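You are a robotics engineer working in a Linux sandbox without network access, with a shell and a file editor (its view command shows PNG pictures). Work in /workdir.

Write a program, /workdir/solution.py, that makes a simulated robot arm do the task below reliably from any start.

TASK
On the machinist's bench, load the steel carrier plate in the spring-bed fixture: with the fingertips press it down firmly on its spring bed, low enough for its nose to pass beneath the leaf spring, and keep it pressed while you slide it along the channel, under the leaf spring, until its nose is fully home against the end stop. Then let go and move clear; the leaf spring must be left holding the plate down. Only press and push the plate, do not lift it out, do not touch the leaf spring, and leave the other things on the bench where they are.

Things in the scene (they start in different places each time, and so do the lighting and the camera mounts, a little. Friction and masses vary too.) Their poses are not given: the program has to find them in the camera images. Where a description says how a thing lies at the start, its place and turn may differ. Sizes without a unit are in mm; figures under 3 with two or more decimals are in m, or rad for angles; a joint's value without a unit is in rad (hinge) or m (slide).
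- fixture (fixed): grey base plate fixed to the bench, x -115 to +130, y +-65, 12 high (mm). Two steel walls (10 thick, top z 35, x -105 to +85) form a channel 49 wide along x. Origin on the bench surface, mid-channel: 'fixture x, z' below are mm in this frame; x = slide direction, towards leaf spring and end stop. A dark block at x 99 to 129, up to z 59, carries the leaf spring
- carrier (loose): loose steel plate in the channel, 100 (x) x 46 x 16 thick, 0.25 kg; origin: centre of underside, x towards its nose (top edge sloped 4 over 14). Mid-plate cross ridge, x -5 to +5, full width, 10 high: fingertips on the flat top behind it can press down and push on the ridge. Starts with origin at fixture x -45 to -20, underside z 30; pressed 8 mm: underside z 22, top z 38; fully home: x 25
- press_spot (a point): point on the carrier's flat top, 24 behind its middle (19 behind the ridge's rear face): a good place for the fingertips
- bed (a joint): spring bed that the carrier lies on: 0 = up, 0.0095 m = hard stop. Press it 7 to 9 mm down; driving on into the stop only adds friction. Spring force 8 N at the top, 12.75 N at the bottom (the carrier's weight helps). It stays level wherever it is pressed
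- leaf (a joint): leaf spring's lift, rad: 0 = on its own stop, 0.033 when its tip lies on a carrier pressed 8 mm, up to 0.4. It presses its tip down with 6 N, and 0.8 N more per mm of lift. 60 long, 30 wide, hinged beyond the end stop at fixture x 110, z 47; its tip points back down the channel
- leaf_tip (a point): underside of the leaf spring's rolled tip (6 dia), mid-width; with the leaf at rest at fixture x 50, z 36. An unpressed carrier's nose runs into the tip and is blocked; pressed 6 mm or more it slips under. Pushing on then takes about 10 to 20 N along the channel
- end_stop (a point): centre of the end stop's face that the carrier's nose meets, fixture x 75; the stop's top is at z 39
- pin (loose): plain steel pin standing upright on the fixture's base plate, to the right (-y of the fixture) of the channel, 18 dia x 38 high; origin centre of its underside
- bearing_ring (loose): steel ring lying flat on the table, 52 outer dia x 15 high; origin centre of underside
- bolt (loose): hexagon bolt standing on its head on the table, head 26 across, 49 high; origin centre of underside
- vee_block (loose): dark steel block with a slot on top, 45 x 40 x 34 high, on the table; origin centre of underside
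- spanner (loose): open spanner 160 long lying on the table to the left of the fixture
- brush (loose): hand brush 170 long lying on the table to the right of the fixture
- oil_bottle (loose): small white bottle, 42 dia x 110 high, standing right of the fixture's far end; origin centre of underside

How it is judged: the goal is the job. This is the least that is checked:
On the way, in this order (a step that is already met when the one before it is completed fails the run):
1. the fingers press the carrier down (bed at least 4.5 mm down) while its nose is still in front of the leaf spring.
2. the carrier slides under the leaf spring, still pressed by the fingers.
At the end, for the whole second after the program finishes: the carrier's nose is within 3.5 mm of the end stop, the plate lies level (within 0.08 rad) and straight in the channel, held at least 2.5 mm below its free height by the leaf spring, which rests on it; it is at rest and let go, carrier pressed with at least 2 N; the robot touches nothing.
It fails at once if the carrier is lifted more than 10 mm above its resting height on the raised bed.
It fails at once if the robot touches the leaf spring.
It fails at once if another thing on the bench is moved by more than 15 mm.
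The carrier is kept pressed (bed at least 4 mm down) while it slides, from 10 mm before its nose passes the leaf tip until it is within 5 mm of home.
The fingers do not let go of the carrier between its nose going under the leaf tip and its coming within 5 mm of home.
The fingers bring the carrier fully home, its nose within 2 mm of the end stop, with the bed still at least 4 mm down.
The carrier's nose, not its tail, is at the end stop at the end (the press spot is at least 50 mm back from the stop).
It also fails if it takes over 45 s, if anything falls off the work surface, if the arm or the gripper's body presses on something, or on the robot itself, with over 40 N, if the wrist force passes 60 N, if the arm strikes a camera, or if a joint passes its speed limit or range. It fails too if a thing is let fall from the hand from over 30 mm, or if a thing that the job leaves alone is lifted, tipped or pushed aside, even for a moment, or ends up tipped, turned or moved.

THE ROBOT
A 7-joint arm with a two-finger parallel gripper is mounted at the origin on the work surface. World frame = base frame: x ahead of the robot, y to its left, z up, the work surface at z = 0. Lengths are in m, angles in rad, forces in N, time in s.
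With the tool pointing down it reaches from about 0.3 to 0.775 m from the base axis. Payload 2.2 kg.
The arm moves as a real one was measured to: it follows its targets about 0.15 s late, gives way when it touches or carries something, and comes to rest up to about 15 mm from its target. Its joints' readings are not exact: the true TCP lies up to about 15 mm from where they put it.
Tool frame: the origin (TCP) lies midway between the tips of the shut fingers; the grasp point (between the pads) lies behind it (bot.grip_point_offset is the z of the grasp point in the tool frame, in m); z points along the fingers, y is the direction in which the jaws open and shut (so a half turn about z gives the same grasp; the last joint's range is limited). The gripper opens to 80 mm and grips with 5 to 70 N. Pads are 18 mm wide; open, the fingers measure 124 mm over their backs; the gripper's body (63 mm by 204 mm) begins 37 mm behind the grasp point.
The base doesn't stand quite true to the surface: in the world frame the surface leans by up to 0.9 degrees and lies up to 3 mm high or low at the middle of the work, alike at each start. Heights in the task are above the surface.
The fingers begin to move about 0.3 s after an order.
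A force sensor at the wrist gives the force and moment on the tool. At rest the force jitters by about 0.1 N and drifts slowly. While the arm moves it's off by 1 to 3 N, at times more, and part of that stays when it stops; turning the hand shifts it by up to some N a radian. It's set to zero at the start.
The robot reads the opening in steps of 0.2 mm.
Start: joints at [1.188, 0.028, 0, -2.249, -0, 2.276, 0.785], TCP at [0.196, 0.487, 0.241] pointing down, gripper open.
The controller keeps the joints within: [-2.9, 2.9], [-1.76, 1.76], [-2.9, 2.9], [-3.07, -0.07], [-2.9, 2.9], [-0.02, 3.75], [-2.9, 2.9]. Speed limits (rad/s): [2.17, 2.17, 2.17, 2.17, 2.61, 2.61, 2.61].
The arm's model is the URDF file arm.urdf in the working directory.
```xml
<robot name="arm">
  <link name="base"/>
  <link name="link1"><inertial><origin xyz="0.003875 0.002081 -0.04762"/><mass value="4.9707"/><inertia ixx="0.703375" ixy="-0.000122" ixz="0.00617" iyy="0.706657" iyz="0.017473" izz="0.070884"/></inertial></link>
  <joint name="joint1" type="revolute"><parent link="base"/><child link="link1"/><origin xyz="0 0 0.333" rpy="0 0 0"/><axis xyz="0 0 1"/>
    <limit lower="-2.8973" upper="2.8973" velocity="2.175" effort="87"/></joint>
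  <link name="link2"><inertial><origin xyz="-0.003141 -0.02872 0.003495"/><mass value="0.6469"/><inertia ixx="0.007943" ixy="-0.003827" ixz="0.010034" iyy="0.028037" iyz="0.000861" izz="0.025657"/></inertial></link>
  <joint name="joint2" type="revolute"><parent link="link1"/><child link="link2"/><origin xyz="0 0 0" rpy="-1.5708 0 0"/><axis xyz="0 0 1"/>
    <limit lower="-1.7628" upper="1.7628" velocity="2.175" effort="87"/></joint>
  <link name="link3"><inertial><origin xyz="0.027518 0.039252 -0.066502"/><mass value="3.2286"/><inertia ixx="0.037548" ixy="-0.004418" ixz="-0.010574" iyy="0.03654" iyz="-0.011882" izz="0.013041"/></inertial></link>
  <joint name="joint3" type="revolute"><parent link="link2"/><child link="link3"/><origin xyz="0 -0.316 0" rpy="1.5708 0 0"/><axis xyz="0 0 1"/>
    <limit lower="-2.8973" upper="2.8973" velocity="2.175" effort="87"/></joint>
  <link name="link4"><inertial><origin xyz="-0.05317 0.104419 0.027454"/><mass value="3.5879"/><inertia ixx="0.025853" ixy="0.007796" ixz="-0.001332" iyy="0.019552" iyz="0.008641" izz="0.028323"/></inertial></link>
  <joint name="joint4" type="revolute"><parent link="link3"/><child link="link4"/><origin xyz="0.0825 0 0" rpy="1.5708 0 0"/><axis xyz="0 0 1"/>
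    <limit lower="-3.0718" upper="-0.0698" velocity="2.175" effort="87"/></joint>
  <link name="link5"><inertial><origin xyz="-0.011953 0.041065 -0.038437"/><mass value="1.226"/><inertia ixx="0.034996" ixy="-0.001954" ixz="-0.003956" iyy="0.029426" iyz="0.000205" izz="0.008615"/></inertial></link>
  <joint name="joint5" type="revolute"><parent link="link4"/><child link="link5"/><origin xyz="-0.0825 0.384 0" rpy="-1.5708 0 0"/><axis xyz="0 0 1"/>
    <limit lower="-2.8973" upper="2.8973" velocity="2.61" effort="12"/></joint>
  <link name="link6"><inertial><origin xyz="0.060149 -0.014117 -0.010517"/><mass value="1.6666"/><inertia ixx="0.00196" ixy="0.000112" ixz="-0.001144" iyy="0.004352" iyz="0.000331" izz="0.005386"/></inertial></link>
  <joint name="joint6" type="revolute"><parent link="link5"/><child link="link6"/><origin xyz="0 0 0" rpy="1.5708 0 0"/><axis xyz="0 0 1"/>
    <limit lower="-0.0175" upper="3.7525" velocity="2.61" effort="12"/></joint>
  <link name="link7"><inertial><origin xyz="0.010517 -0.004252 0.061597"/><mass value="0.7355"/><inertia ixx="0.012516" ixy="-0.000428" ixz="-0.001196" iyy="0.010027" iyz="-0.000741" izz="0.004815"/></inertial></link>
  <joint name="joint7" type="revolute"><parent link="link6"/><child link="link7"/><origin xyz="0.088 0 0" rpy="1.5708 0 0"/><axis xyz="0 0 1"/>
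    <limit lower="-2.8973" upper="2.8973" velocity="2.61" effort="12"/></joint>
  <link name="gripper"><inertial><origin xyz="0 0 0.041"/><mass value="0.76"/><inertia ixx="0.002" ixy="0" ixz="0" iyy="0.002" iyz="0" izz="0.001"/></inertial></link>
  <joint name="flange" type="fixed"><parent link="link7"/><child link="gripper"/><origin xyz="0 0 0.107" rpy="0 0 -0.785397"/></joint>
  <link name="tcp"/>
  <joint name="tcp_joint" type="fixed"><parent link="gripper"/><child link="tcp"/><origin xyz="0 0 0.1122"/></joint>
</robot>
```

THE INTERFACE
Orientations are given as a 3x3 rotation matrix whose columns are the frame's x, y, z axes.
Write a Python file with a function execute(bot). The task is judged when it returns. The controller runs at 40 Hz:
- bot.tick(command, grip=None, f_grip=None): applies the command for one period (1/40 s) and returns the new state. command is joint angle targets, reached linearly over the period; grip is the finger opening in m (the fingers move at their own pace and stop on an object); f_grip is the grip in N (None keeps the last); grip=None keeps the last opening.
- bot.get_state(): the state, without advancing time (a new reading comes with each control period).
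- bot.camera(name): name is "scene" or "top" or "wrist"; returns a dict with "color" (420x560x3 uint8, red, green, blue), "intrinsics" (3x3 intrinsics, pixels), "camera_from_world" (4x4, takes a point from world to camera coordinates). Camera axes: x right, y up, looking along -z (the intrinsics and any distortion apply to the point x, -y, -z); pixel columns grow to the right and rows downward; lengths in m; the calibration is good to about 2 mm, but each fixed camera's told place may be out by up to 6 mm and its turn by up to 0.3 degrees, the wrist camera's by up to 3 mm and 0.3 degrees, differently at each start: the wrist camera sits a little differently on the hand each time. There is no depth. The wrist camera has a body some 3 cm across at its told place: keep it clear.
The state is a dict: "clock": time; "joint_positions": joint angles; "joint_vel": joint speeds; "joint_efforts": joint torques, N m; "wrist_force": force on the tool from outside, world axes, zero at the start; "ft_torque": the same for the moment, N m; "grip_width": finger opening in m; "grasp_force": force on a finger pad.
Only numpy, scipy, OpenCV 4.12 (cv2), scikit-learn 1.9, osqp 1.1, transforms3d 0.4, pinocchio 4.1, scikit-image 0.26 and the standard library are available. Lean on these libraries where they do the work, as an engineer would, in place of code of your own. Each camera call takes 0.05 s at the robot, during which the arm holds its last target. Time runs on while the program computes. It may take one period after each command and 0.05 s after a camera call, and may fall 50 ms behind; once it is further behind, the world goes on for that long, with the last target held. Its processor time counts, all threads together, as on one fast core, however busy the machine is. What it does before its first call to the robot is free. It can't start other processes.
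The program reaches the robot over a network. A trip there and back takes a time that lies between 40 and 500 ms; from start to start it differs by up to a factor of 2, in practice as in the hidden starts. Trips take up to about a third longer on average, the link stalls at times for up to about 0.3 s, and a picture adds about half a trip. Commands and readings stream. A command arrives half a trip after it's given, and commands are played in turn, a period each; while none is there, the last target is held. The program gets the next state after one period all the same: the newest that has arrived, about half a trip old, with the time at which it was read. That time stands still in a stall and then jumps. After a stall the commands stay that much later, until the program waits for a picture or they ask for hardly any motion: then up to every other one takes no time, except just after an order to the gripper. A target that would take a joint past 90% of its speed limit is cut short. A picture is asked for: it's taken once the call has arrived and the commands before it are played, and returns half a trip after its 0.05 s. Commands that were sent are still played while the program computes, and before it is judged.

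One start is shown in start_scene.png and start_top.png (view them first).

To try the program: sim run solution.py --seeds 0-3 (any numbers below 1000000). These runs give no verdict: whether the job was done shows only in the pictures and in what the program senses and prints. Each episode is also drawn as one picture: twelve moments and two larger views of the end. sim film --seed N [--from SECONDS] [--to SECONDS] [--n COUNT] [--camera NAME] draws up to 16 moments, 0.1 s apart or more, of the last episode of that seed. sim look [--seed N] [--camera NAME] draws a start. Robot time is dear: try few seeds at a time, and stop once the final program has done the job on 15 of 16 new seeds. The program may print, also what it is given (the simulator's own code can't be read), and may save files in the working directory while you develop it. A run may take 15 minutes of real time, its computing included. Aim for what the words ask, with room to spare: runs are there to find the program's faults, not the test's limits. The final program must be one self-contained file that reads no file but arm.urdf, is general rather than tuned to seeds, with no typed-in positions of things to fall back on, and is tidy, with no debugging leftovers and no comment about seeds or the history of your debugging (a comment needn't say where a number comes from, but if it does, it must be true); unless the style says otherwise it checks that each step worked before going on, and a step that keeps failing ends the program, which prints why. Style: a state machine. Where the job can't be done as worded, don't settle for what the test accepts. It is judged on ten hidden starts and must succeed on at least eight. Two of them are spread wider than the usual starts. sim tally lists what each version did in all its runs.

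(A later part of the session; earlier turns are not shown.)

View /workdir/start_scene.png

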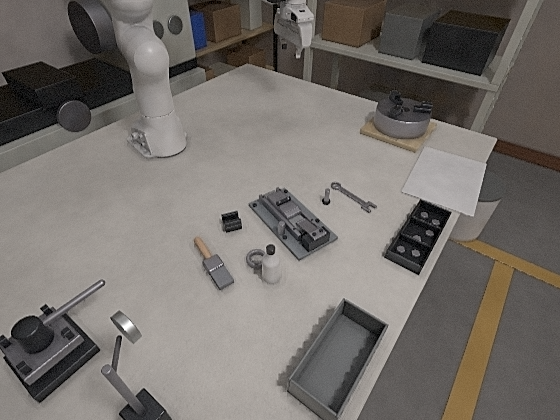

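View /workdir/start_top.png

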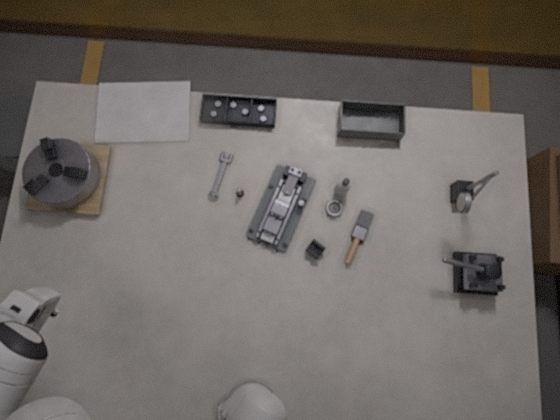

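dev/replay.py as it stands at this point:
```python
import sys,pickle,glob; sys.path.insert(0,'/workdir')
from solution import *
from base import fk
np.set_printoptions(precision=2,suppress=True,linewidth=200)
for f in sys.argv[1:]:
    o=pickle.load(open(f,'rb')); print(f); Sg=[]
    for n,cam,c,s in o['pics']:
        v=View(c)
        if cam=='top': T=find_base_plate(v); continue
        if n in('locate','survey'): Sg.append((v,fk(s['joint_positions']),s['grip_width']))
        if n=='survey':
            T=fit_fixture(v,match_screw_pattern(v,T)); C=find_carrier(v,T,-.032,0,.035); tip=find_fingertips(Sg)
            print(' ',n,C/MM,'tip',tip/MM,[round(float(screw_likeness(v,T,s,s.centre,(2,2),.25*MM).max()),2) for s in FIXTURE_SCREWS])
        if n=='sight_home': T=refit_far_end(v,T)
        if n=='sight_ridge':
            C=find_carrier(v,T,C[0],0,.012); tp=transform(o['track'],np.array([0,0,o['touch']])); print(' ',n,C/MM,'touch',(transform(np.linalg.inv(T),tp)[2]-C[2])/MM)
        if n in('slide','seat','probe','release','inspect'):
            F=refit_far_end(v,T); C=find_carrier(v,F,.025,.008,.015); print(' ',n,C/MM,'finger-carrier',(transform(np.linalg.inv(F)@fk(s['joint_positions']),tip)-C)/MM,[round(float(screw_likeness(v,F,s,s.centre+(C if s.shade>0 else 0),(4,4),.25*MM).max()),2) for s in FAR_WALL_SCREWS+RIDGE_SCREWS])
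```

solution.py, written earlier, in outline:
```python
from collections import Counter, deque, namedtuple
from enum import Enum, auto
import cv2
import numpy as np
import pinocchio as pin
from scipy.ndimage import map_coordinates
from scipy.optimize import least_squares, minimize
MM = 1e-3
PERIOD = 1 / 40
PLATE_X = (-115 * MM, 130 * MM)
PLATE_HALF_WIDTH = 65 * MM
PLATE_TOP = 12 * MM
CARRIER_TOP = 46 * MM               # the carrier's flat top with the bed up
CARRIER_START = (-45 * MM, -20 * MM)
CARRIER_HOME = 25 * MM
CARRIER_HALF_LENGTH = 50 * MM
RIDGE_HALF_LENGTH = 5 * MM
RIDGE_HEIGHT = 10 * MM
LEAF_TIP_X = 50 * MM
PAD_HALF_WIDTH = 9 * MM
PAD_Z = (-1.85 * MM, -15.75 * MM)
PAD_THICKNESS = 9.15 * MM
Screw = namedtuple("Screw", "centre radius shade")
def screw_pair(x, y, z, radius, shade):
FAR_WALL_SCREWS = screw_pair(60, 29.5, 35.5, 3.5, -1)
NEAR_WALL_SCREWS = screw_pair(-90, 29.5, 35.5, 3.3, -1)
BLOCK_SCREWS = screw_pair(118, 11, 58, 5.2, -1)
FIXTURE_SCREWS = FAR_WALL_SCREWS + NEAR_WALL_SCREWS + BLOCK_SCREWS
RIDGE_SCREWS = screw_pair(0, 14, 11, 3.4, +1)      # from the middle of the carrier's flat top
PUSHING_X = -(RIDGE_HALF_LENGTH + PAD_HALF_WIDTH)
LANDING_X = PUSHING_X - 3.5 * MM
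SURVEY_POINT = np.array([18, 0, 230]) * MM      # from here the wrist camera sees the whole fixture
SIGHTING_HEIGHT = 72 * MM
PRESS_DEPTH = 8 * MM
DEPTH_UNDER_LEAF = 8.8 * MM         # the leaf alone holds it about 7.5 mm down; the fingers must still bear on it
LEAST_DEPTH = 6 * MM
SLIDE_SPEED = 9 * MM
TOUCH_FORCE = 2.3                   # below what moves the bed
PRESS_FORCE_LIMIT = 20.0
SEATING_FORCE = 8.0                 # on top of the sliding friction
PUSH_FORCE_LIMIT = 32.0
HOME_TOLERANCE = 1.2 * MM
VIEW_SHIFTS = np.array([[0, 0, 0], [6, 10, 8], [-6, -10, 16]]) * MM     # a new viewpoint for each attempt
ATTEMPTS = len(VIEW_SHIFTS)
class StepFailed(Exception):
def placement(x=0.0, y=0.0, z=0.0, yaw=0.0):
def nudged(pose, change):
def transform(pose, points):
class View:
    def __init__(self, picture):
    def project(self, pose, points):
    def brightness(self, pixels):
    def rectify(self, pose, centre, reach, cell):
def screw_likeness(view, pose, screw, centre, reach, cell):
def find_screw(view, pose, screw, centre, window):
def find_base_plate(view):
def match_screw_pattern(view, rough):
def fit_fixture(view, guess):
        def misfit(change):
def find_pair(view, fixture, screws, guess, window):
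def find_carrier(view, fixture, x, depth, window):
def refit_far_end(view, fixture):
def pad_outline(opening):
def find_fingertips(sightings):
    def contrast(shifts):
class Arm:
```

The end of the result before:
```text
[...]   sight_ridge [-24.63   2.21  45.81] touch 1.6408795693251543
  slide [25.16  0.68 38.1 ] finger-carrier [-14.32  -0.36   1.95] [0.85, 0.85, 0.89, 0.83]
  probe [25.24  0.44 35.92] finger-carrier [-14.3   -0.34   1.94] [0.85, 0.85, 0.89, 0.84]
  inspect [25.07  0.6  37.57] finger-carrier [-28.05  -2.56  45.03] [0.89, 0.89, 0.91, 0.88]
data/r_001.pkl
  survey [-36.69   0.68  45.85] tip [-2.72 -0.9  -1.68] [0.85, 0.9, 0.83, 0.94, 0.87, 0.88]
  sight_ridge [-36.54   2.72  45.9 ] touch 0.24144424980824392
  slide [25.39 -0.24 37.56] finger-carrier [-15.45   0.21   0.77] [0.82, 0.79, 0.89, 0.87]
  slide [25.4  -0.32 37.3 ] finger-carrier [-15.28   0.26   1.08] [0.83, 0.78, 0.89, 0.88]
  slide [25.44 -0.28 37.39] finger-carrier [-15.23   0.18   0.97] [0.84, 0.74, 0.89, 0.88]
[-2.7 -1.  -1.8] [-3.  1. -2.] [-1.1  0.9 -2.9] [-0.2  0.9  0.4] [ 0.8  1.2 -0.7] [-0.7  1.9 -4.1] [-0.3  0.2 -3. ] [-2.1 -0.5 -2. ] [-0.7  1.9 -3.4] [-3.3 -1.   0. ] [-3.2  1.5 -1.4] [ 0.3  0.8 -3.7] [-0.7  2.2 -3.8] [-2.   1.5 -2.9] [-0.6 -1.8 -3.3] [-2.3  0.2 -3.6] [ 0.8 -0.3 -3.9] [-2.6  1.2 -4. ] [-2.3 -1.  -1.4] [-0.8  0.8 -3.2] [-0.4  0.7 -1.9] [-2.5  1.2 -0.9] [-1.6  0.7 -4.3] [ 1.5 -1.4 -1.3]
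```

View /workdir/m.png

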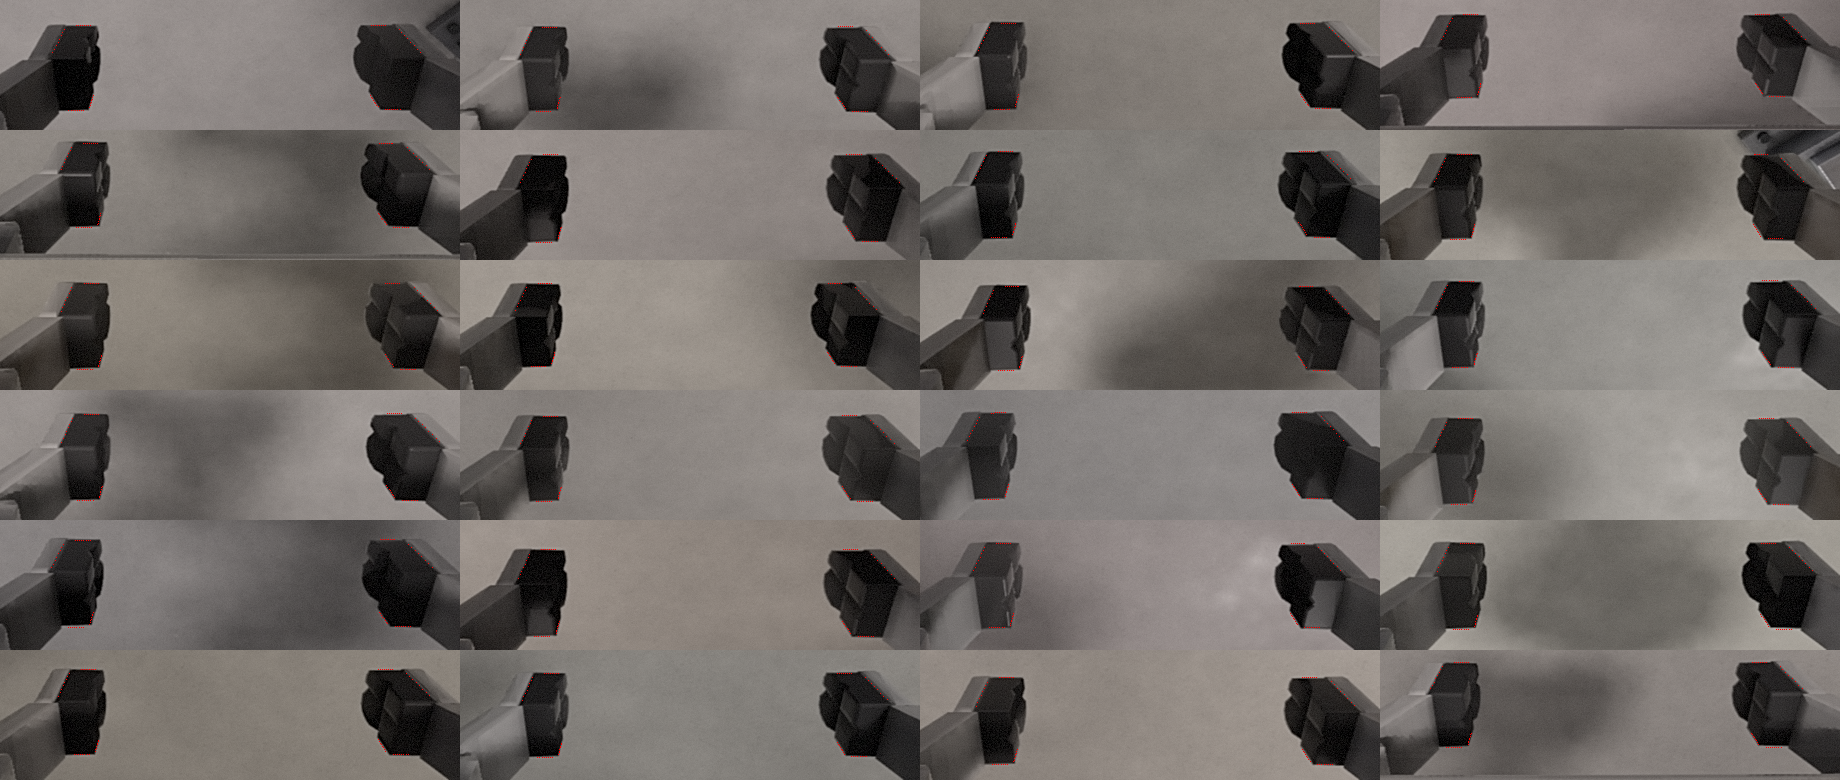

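```bash
cd /workdir; sim run dev/logged.py --seeds 2-5; python dev/plot.py data/r_00[2-5].pkl; python dev/replay.py data/r_00[2-5].pkl
```

View /workdir/m.png

```text
seed 2: ran (23.3 s, 0.49 s of it while the program computed)
  peaks (forces smoothed over 0.04 s; joint_speed as a share of its limit): {'wrist_N': 23.99, 'joint_speed': 0.42}
  printed:
      0.5 locate 
      3.5 survey tip [-3.1  1.1 -1.7] carrier [-29.9   0.6  44.4] [511.7  27.1   3.5] [ -0.3  -1.2 -22.2]
      5.7 sight_home 
      7.4 sight_ridge carrier [-29.8   2.4  46.1] travel 54.9 pos [-18.   -3.8  27.1]
      9.9 touch pos [-17.3  -0.2   1.3] F [-1.  -1.1  3.6] 
     11.1 press pos [-17.4  -0.1  -6.6] F [-0.3 -1.5  8.1] 
     17.2 slide pos [34.4 -0.4 -8.1] F [-4.  -1.4  1.8] 
     18.3 seat pos [41.   0.4 -7.4] F [-12.7   2.    4.2] past end 0.1
       seen [25.77, 0.59, 37.25]
       stop at depth 9.49166151427061 13.28347718989972
    RELEASE failed (attempt 1 of 3): the screws on the walls are not visible
    RELEASE failed (attempt 2 of 3): the screws on the walls are not visible
    RELEASE failed (attempt 3 of 3): the screws on the walls are not visible
    Giving up: the screws on the walls are not visible
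    data/r_002.pkl
seed 3: ran (27.52 s, 0.46 s of it while the program computed)
  peaks (forces smoothed over 0.04 s; joint_speed as a share of its limit): {'wrist_N': 23.33, 'joint_speed': 0.44}
  printed:
      0.6 locate 
      4.0 survey tip [-1.1  0.9 -2.9] carrier [-42.4   0.1  44.8] [556.7  -9.4   5.4] [-0.8 -0.5  5.9]
      6.8 sight_home 
      8.6 sight_ridge carrier [-42.3   2.3  44.7] travel 67.3 pos [-18.6  -3.1  29.2]
     11.2 touch pos [-18.1   0.1   1.7] F [-1.2  0.1  4.2] 
     12.4 press pos [-18.2   0.2  -6.3] F [-1.2  0.2  8.1] 
     19.8 slide pos [47.2  0.  -6.9] F [-3.6 -0.1  0.8] 
     20.9 seat pos [53.  -0.4 -7. ] F [-12.   -1.1   3.1] past end -0.3
       seen [25.45, -0.7, 36.88]
       stop at depth 10.273547144717394 13.804766989412595
       seen [25.4, -0.74, 35.58]
     24.7 release 
    Loaded: the carrier lies 0.2 mm from home, held 9.0 mm down.
     26.2 inspect 
    data/r_005.pkl
seed 4: ran (25.18 s, 0.46 s of it while the program computed)
  peaks (forces smoothed over 0.04 s; joint_speed as a share of its limit): {'wrist_N': 23.7, 'joint_speed': 0.46}
  printed:
      0.5 locate 
      3.7 survey tip [-0.2  0.9  0.4] carrier [-29.8  -0.4  45.4] [579.8 -37.8   2.6] [ -1.   -1.1 -22.6]
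      6.2 sight_home 
      8.0 sight_ridge carrier [-29.8   2.   45.9] travel 54.8 pos [-18.9  -3.5  27.6]
     10.6 touch pos [-17.7  -0.6   1.5] F [-1.  -0.6  4.5] 
     11.7 press pos [-17.7  -0.4  -6.3] F [-1.2 -1.3  8.5] 
     17.8 slide pos [34.1 -0.5 -7.5] F [-2.7 -1.   2.4] 
     18.9 seat pos [40.9  0.2 -7.2] F [-11.   -0.8   3.7] past end 0.1
       seen [24.8, 0.66, 36.48]
       stop at depth 9.562273990498047 13.609091534349533
       seen [25.06, 0.75, 36.22]
     22.4 release 
    Loaded: the carrier lies 0.1 mm from home, held 8.0 mm down.
     23.9 inspect 
    data/r_003.pkl
seed 5: ran (26.55 s, 0.47 s of it while the program computed)
  peaks (forces smoothed over 0.04 s; joint_speed as a share of its limit): {'wrist_N': 24.17, 'joint_speed': 0.42}
  printed:
      0.6 locate 
      3.6 survey tip [ 0.7  1.3 -0.4] carrier [-43.2   0.9  44.7] [517.   41.4   3.1] [ -0.2  -1.4 -11.1]
      5.9 sight_home 
      7.7 sight_ridge carrier [-43.6   2.8  46. ] travel 68.7 pos [-17.2  -4.   26.9]
     10.2 touch pos [-17.4   0.1   1.9] F [-0.5  0.   2.9] 
     11.4 press pos [-17.2  -0.   -6.1] F [-0.3  0.9  8.4] 
     19.0 slide pos [48.4  0.1 -6.7] F [-3.1  0.4  1.5] 
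     20.0 seat pos [54.3  0.2 -6.9] F [-11.2   0.5   4.4] past end -0.4
       seen [25.7, 0.04, 37.59]
       stop at depth 9.966381088030978 14.240751403995413
       seen [25.63, 0.02, 36.58]
     23.8 release 
    Loaded: the carrier lies 0.0 mm from home, held 8.1 mm down.
     25.2 inspect 
    data/r_004.pkl
seed 2 drawn, picture: /workdir/pics/film_11_2.png
seed 3 drawn, picture: /workdir/pics/film_11_3.png
seed 4 drawn, picture: /workdir/pics/film_11_4.png
seed 5 drawn, picture: /workdir/pics/film_11_5.png
4 run
data/r_002.pkl
  survey [-29.93   0.6   44.45] tip [-3.12  1.14 -1.75] [0.92, 0.94, 0.96, 0.96, 0.9, 0.92]
  sight_ridge [-29.84   2.37  46.14] touch 1.2887419226228423
  release [25.77  0.59 37.25] finger-carrier [-14.86  -0.03   1.24] [0.85, 0.56, 0.88, 0.9]
Traceback (most recent call last):
  File "/workdir/dev/replay.py", line 18, in <module>
    F=refit_far_end(v,T); C=find_carrier(v,F,.025,.008,.015); print(' ',n,C/MM,'finger-carrier',(transform(np.linalg.inv(F)@fk(s['joint_positions']),tip)-C)/MM,[round(float(screw_likeness(v,F,s,s.centre+(C if s.shade>0 else 0),(4,4),.25*MM).max()),2) for s in FAR_WALL_SCREWS+RIDGE_SCREWS])
  File "/workdir/solution.py", line 236, in refit_far_end
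    return fixture @ placement(*find_pair(view, fixture, FAR_WALL_SCREWS, np.zeros(3), 12 * MM))
                                ~~~~~~~~~^^^^^^^^^^^^^^^^^^^^^^^^^^^^^^^^^^^^^^^^^^^^^^^^^^^^^^
  File "/workdir/solution.py", line 224, in find_pair
    raise StepFailed(f"the screws on the {'ridge' if screws is RIDGE_SCREWS else 'walls'} are not visible")
solution.StepFailed: the screws on the walls are not visible
```

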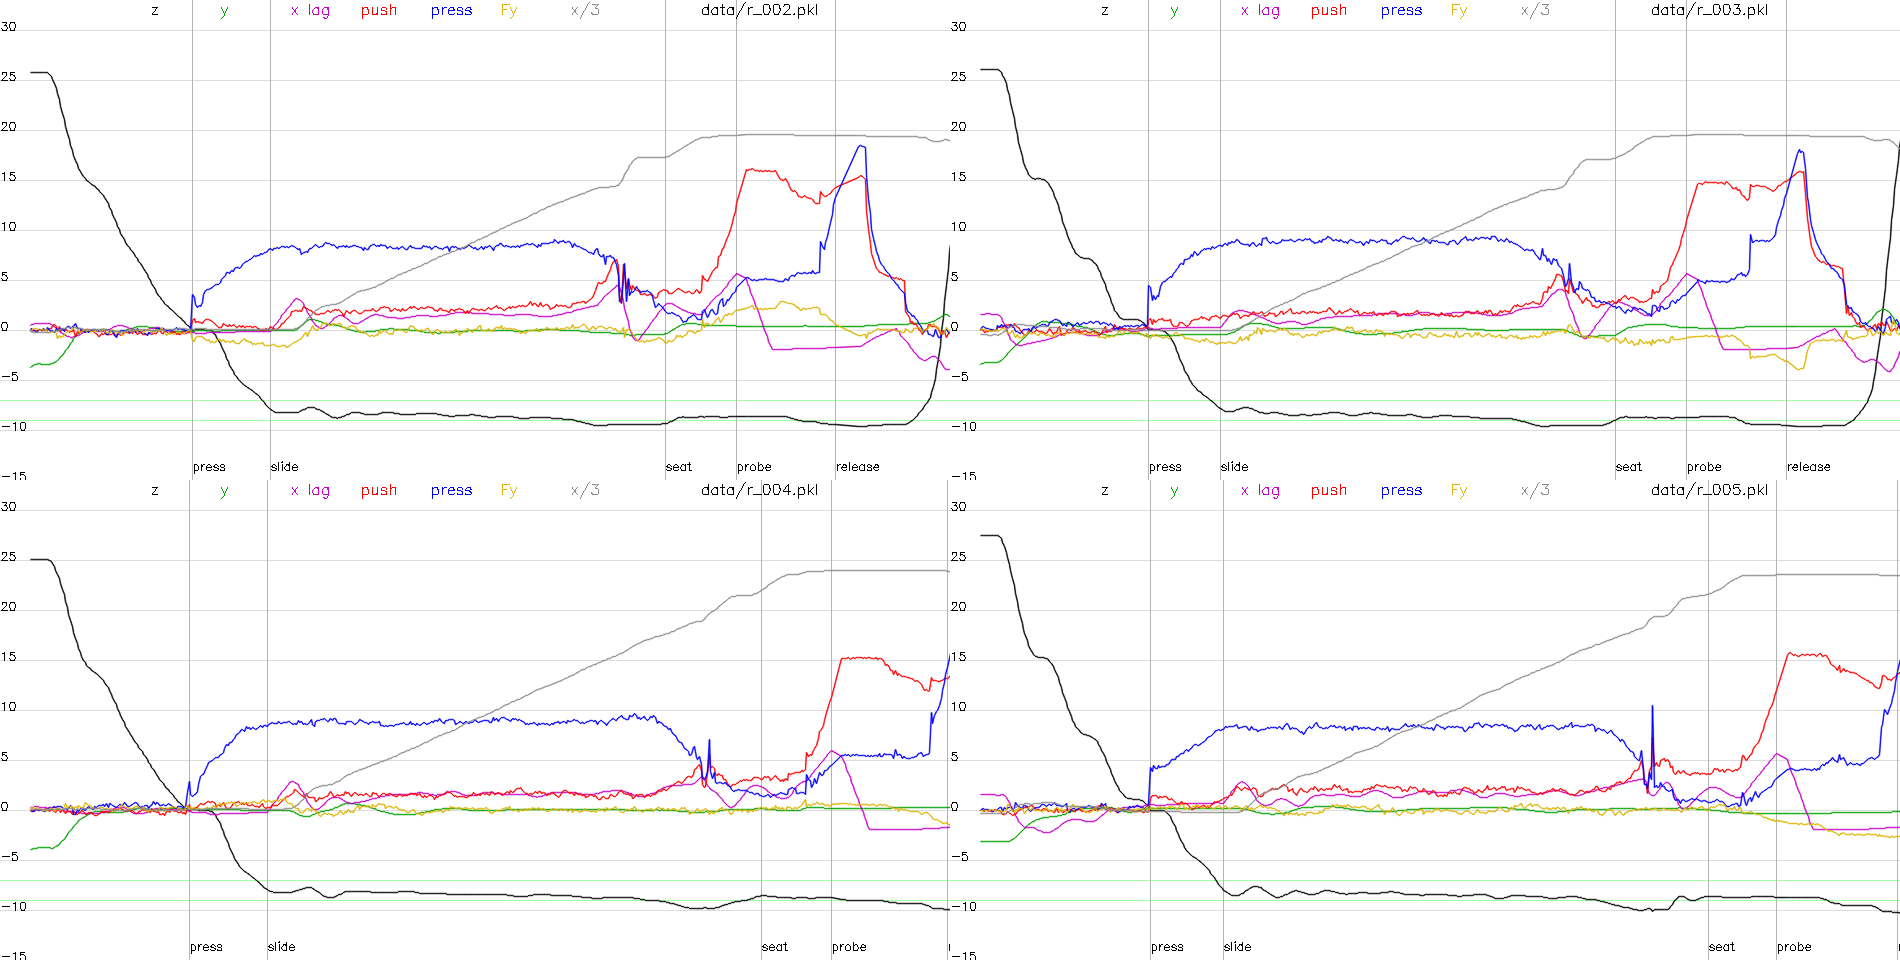

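```bash
cd /workdir; python - <<'E'
import cv2,numpy as np,pickle
rows=[]
for f in('002','005'):
    o=pickle.load(open(f'data/r_{f}.pkl','rb')); P=[p for p in o['pics'] if p[0] in('sight_home','release')][:2]
    rows.append(np.hstack([cv2.resize(p[2]['color'][60:350,170:520,::-1],None,fx=2.6,fy=2.6,interpolation=cv2.INTER_CUBIC) for p in P]))
cv2.imwrite('m.png',np.vstack(rows))
E
python dev/replay.py data/r_00[3-5].pkl
```

View /workdir/m.png

```text
data/r_003.pkl
  survey [-29.8   -0.38  45.38] tip [-0.17  0.91  0.4 ] [0.87, 0.86, 0.94, 0.88, 0.95, 0.94]
  sight_ridge [-29.79   1.97  45.93] touch 1.5326883328317178
  release [24.8   0.66 36.48] finger-carrier [-13.87  -0.4    1.98] [0.87, 0.82, 0.88, 0.82]
  probe [25.06  0.75 36.22] finger-carrier [-14.22  -0.41   1.46] [0.87, 0.81, 0.88, 0.8]
  inspect [24.9   0.45 37.98] finger-carrier [-23.23  -2.25  59.74] [0.89, 0.84, 0.9, 0.91]
data/r_004.pkl
  survey [-43.23   0.95  44.7 ] tip [ 0.67  1.33 -0.42] [0.91, 0.89, 0.8, 0.92, 0.93, 0.91]
  sight_ridge [-43.64   2.81  46.03] touch 1.862317347181938
  release [25.7   0.04 37.59] finger-carrier [-15.19   0.22   1.24] [0.87, 0.82, 0.9, 0.89]
  probe [25.63  0.02 36.58] finger-carrier [-15.23   0.29   1.24] [0.86, 0.82, 0.91, 0.9]
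  inspect [25.02  0.17 37.9 ] finger-carrier [-23.69  -2.14  60.49] [0.87, 0.92, 0.93, 0.92]
data/r_005.pkl
  survey [-42.45   0.06  44.78] tip [-1.07  0.89 -2.9 ] [0.89, 0.89, 0.93, 0.93, 0.92, 0.92]
  sight_ridge [-42.29   2.3   44.73] touch 1.7338089569088055
  release [25.45 -0.7  36.88] finger-carrier [-15.03   0.38   1.66] [0.79, 0.79, 0.91, 0.91]
  probe [25.4  -0.74 35.58] finger-carrier [-15.08   0.4    1.49] [0.81, 0.82, 0.92, 0.91]
  inspect [25.22 -0.69 37.04] finger-carrier [-23.89   0.95  61.1 ] [0.86, 0.86, 0.94, 0.94]
```

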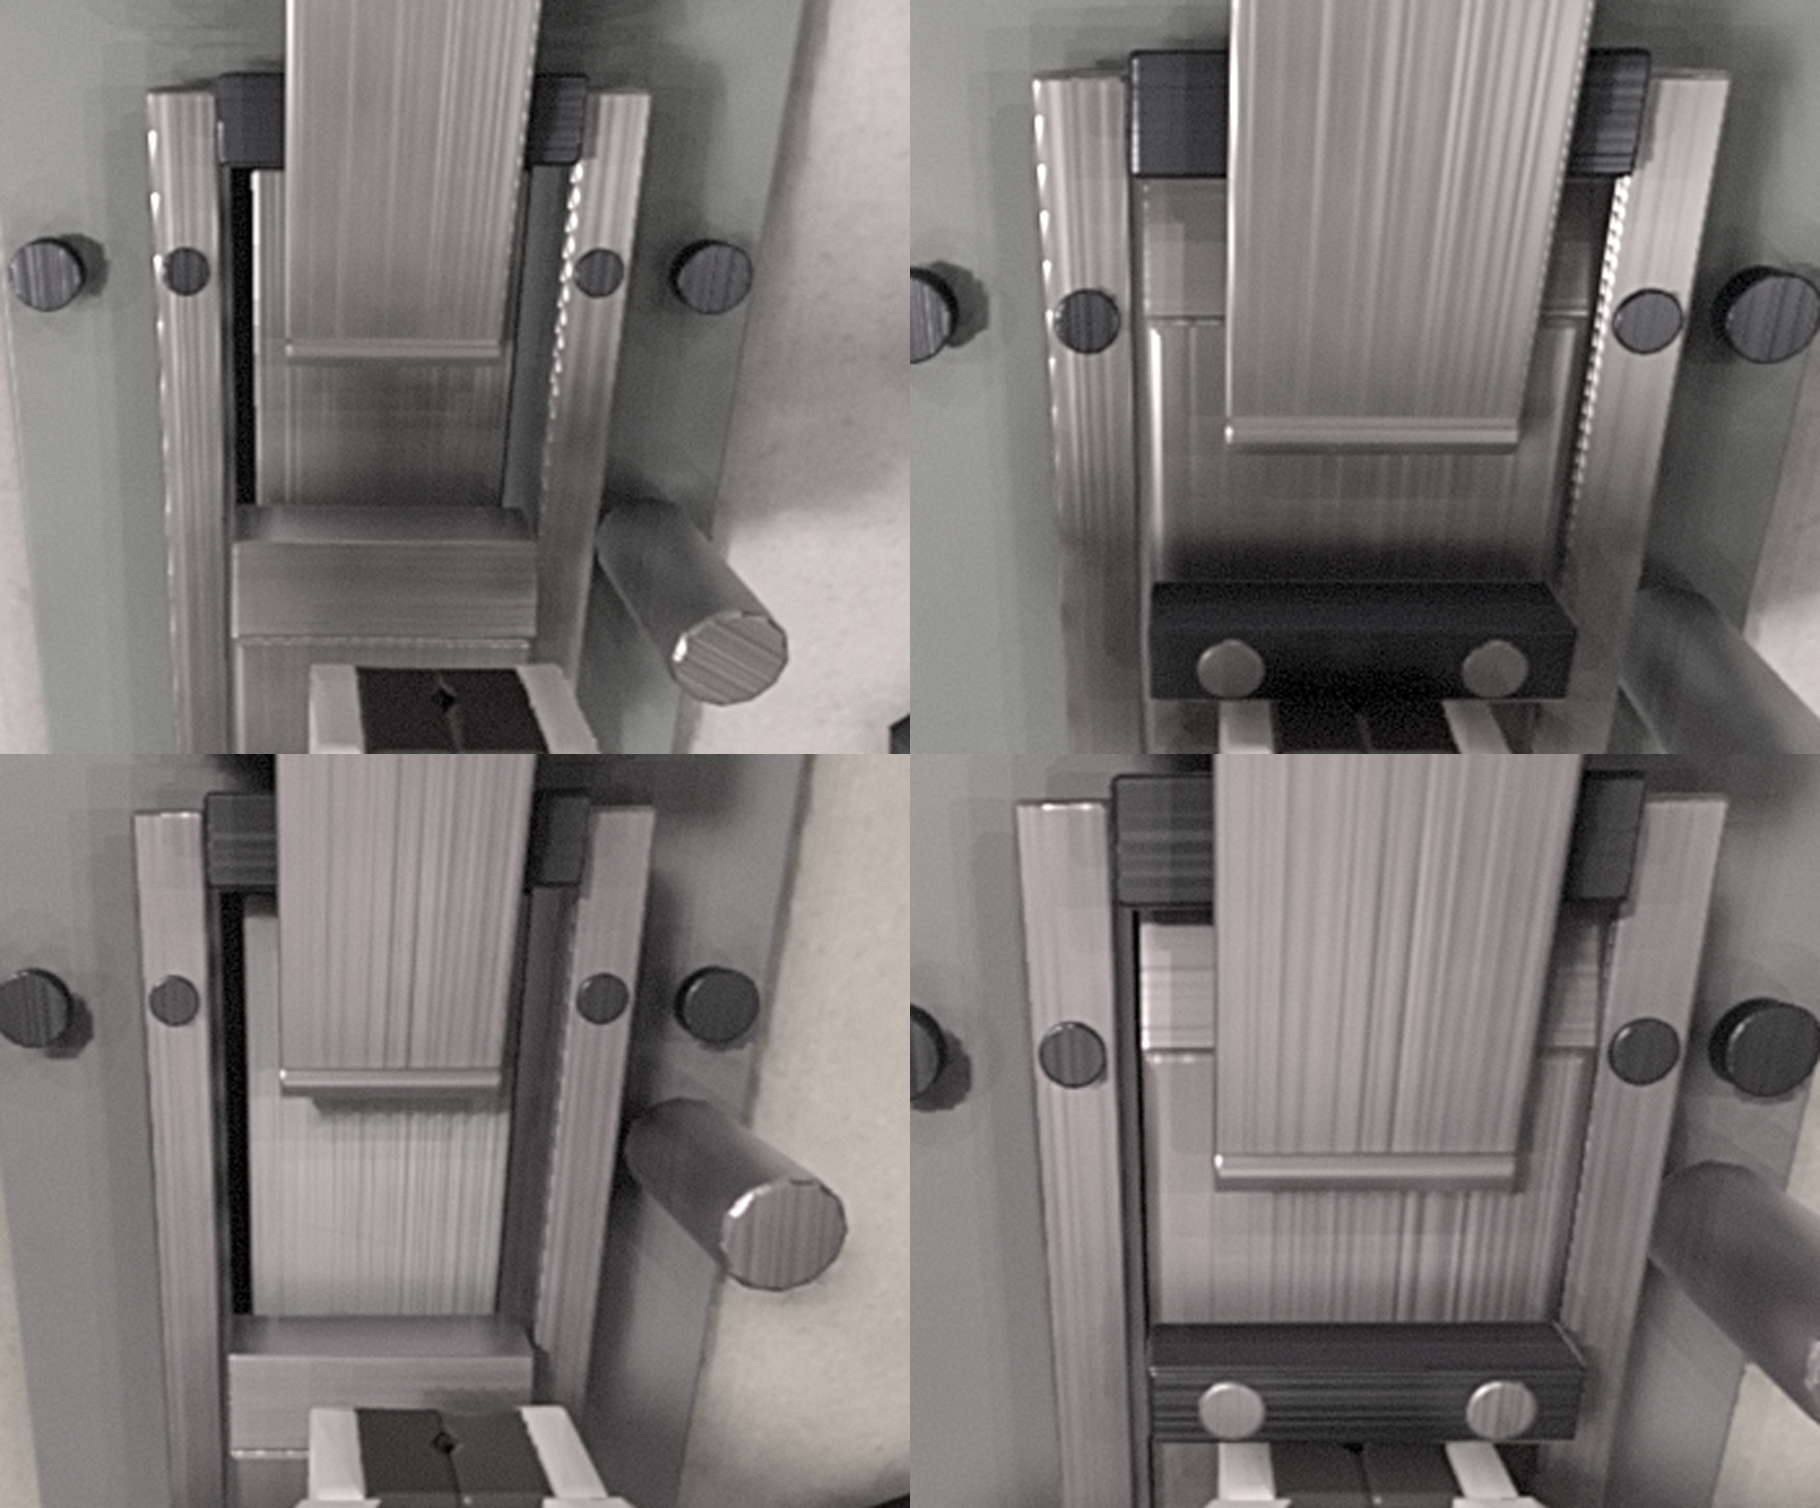

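```bash
cd /workdir; cat > dev/marg.py <<'E'
import sys,pickle,glob; sys.path.insert(0,'/workdir')
import solution as S
from solution import *
np.set_printoptions(precision=2,suppress=True,linewidth=200)
cases=[]
for f in sorted(glob.glob('data/r_*')):
    o=pickle.load(open(f,'rb'))
    for n,cam,c,s in o['pics']:
        v=View(c)
        if cam=='top': T=find_base_plate(v); continue
        if n=='survey':
            T=fit_fixture(v,match_screw_pattern(v,T)); C=find_carrier(v,T,-.032,0,.035); cases+=[('sv',v,T,s,s.centre) for s in FIXTURE_SCREWS]+[('svr',v,T,s,s.centre+C) for s in RIDGE_SCREWS]
        if n=='sight_home': T=refit_far_end(v,T); cases+=[('w',v,T,s,s.centre) for s in FAR_WALL_SCREWS]
        if n=='sight_ridge': C=find_carrier(v,T,C[0],0,.012); cases+=[('r',v,T,s,s.centre+C) for s in RIDGE_SCREWS]
        if n in('slide','seat','probe','release','inspect'): cases+=[('wp',v,T,s,s.centre) for s in FAR_WALL_SCREWS]+[('rp',v,T,s,s.centre+[.025,0,.037]) for s in RIDGE_SCREWS]
def lk(view,pose,screw,centre,reach,cell,blur,rs,floor):
    radius=screw.radius/cell; margin=int(radius+1.3*MM/cell)+3
    patch=cv2.GaussianBlur(view.rectify(pose,centre,(reach+margin,reach+margin),cell),(0,0),blur*MM/cell)
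    slope=np.dstack(np.gradient(patch,cell/MM)[::-1]); slope/=np.hypot(np.linalg.norm(slope,axis=2,keepdims=True),floor)
    off=np.dstack(np.meshgrid(*[np.arange(-margin,margin+1.)]*2)); D=np.linalg.norm(off,axis=2,keepdims=True); out=[]
    for k in rs:
        rim=np.exp(-.5*((D-radius*k)/(.4*MM/cell))**2); out.append(cv2.matchTemplate(slope.astype(np.float32),(-screw.shade*rim/rim.sum()*off/np.maximum(D,1)).astype(np.float32),cv2.TM_CCORR))
    return np.max(out,0)
for cfg in((.4,[1],.06),(.6,[1],.05),(.4,[1,1.1],.06),(.6,[1,1.1],.05),(.6,[1,1.1],.03),(.8,[1,1.1],.03)):
    R={}
    for k,v,T,s,c in cases:
        l=lk(v,T,s,c,48,.25*MM,*cfg); t=l[36:61,36:61].max(); l[32:65,32:65]=0; R.setdefault(k,[]).append((t,l.max(),t-l.max()))
    print(cfg,{k:'%.2f %.2f %.2f'%(np.min(a,0)[0],np.max(a,0)[1],np.min(a,0)[2]) for k,a in R.items()})
E
python dev/marg.py
```

```text
(0.4, [1], 0.06) {'sv': '0.80 0.80 0.11', 'svr': '0.93 0.54 0.40', 'w': '0.83 0.60 0.25', 'r': '0.85 0.54 0.34', 'wp': '0.54 0.67 -0.12', 'rp': '0.79 0.75 0.14'}
(0.6, [1], 0.05) {'sv': '0.81 0.83 0.08', 'svr': '0.94 0.56 0.41', 'w': '0.82 0.69 0.22', 'r': '0.92 0.59 0.33', 'wp': '0.66 0.74 -0.08', 'rp': '0.89 0.81 0.11'}
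(0.4, [1, 1.1], 0.06) {'sv': '0.80 0.80 0.11', 'svr': '0.93 0.54 0.41', 'w': '0.83 0.60 0.25', 'r': '0.85 0.54 0.34', 'wp': '0.67 0.67 0.01', 'rp': '0.79 0.76 0.12'}
(0.6, [1, 1.1], 0.05) {'sv': '0.81 0.83 0.08', 'svr': '0.94 0.57 0.40', 'w': '0.82 0.69 0.22', 'r': '0.92 0.59 0.33', 'wp': '0.67 0.74 -0.07', 'rp': '0.89 0.81 0.10'}
(0.6, [1, 1.1], 0.03) {'sv': '0.83 0.84 0.08', 'svr': '0.95 0.63 0.35', 'w': '0.84 0.74 0.15', 'r': '0.94 0.62 0.32', 'wp': '0.68 0.78 -0.08', 'rp': '0.91 0.83 0.10'}
(0.8, [1, 1.1], 0.03) {'sv': '0.82 0.86 0.04', 'svr': '0.96 0.63 0.34', 'w': '0.76 0.79 0.07', 'r': '0.94 0.65 0.30', 'wp': '0.67 0.81 -0.12', 'rp': '0.93 0.83 0.11'}
```

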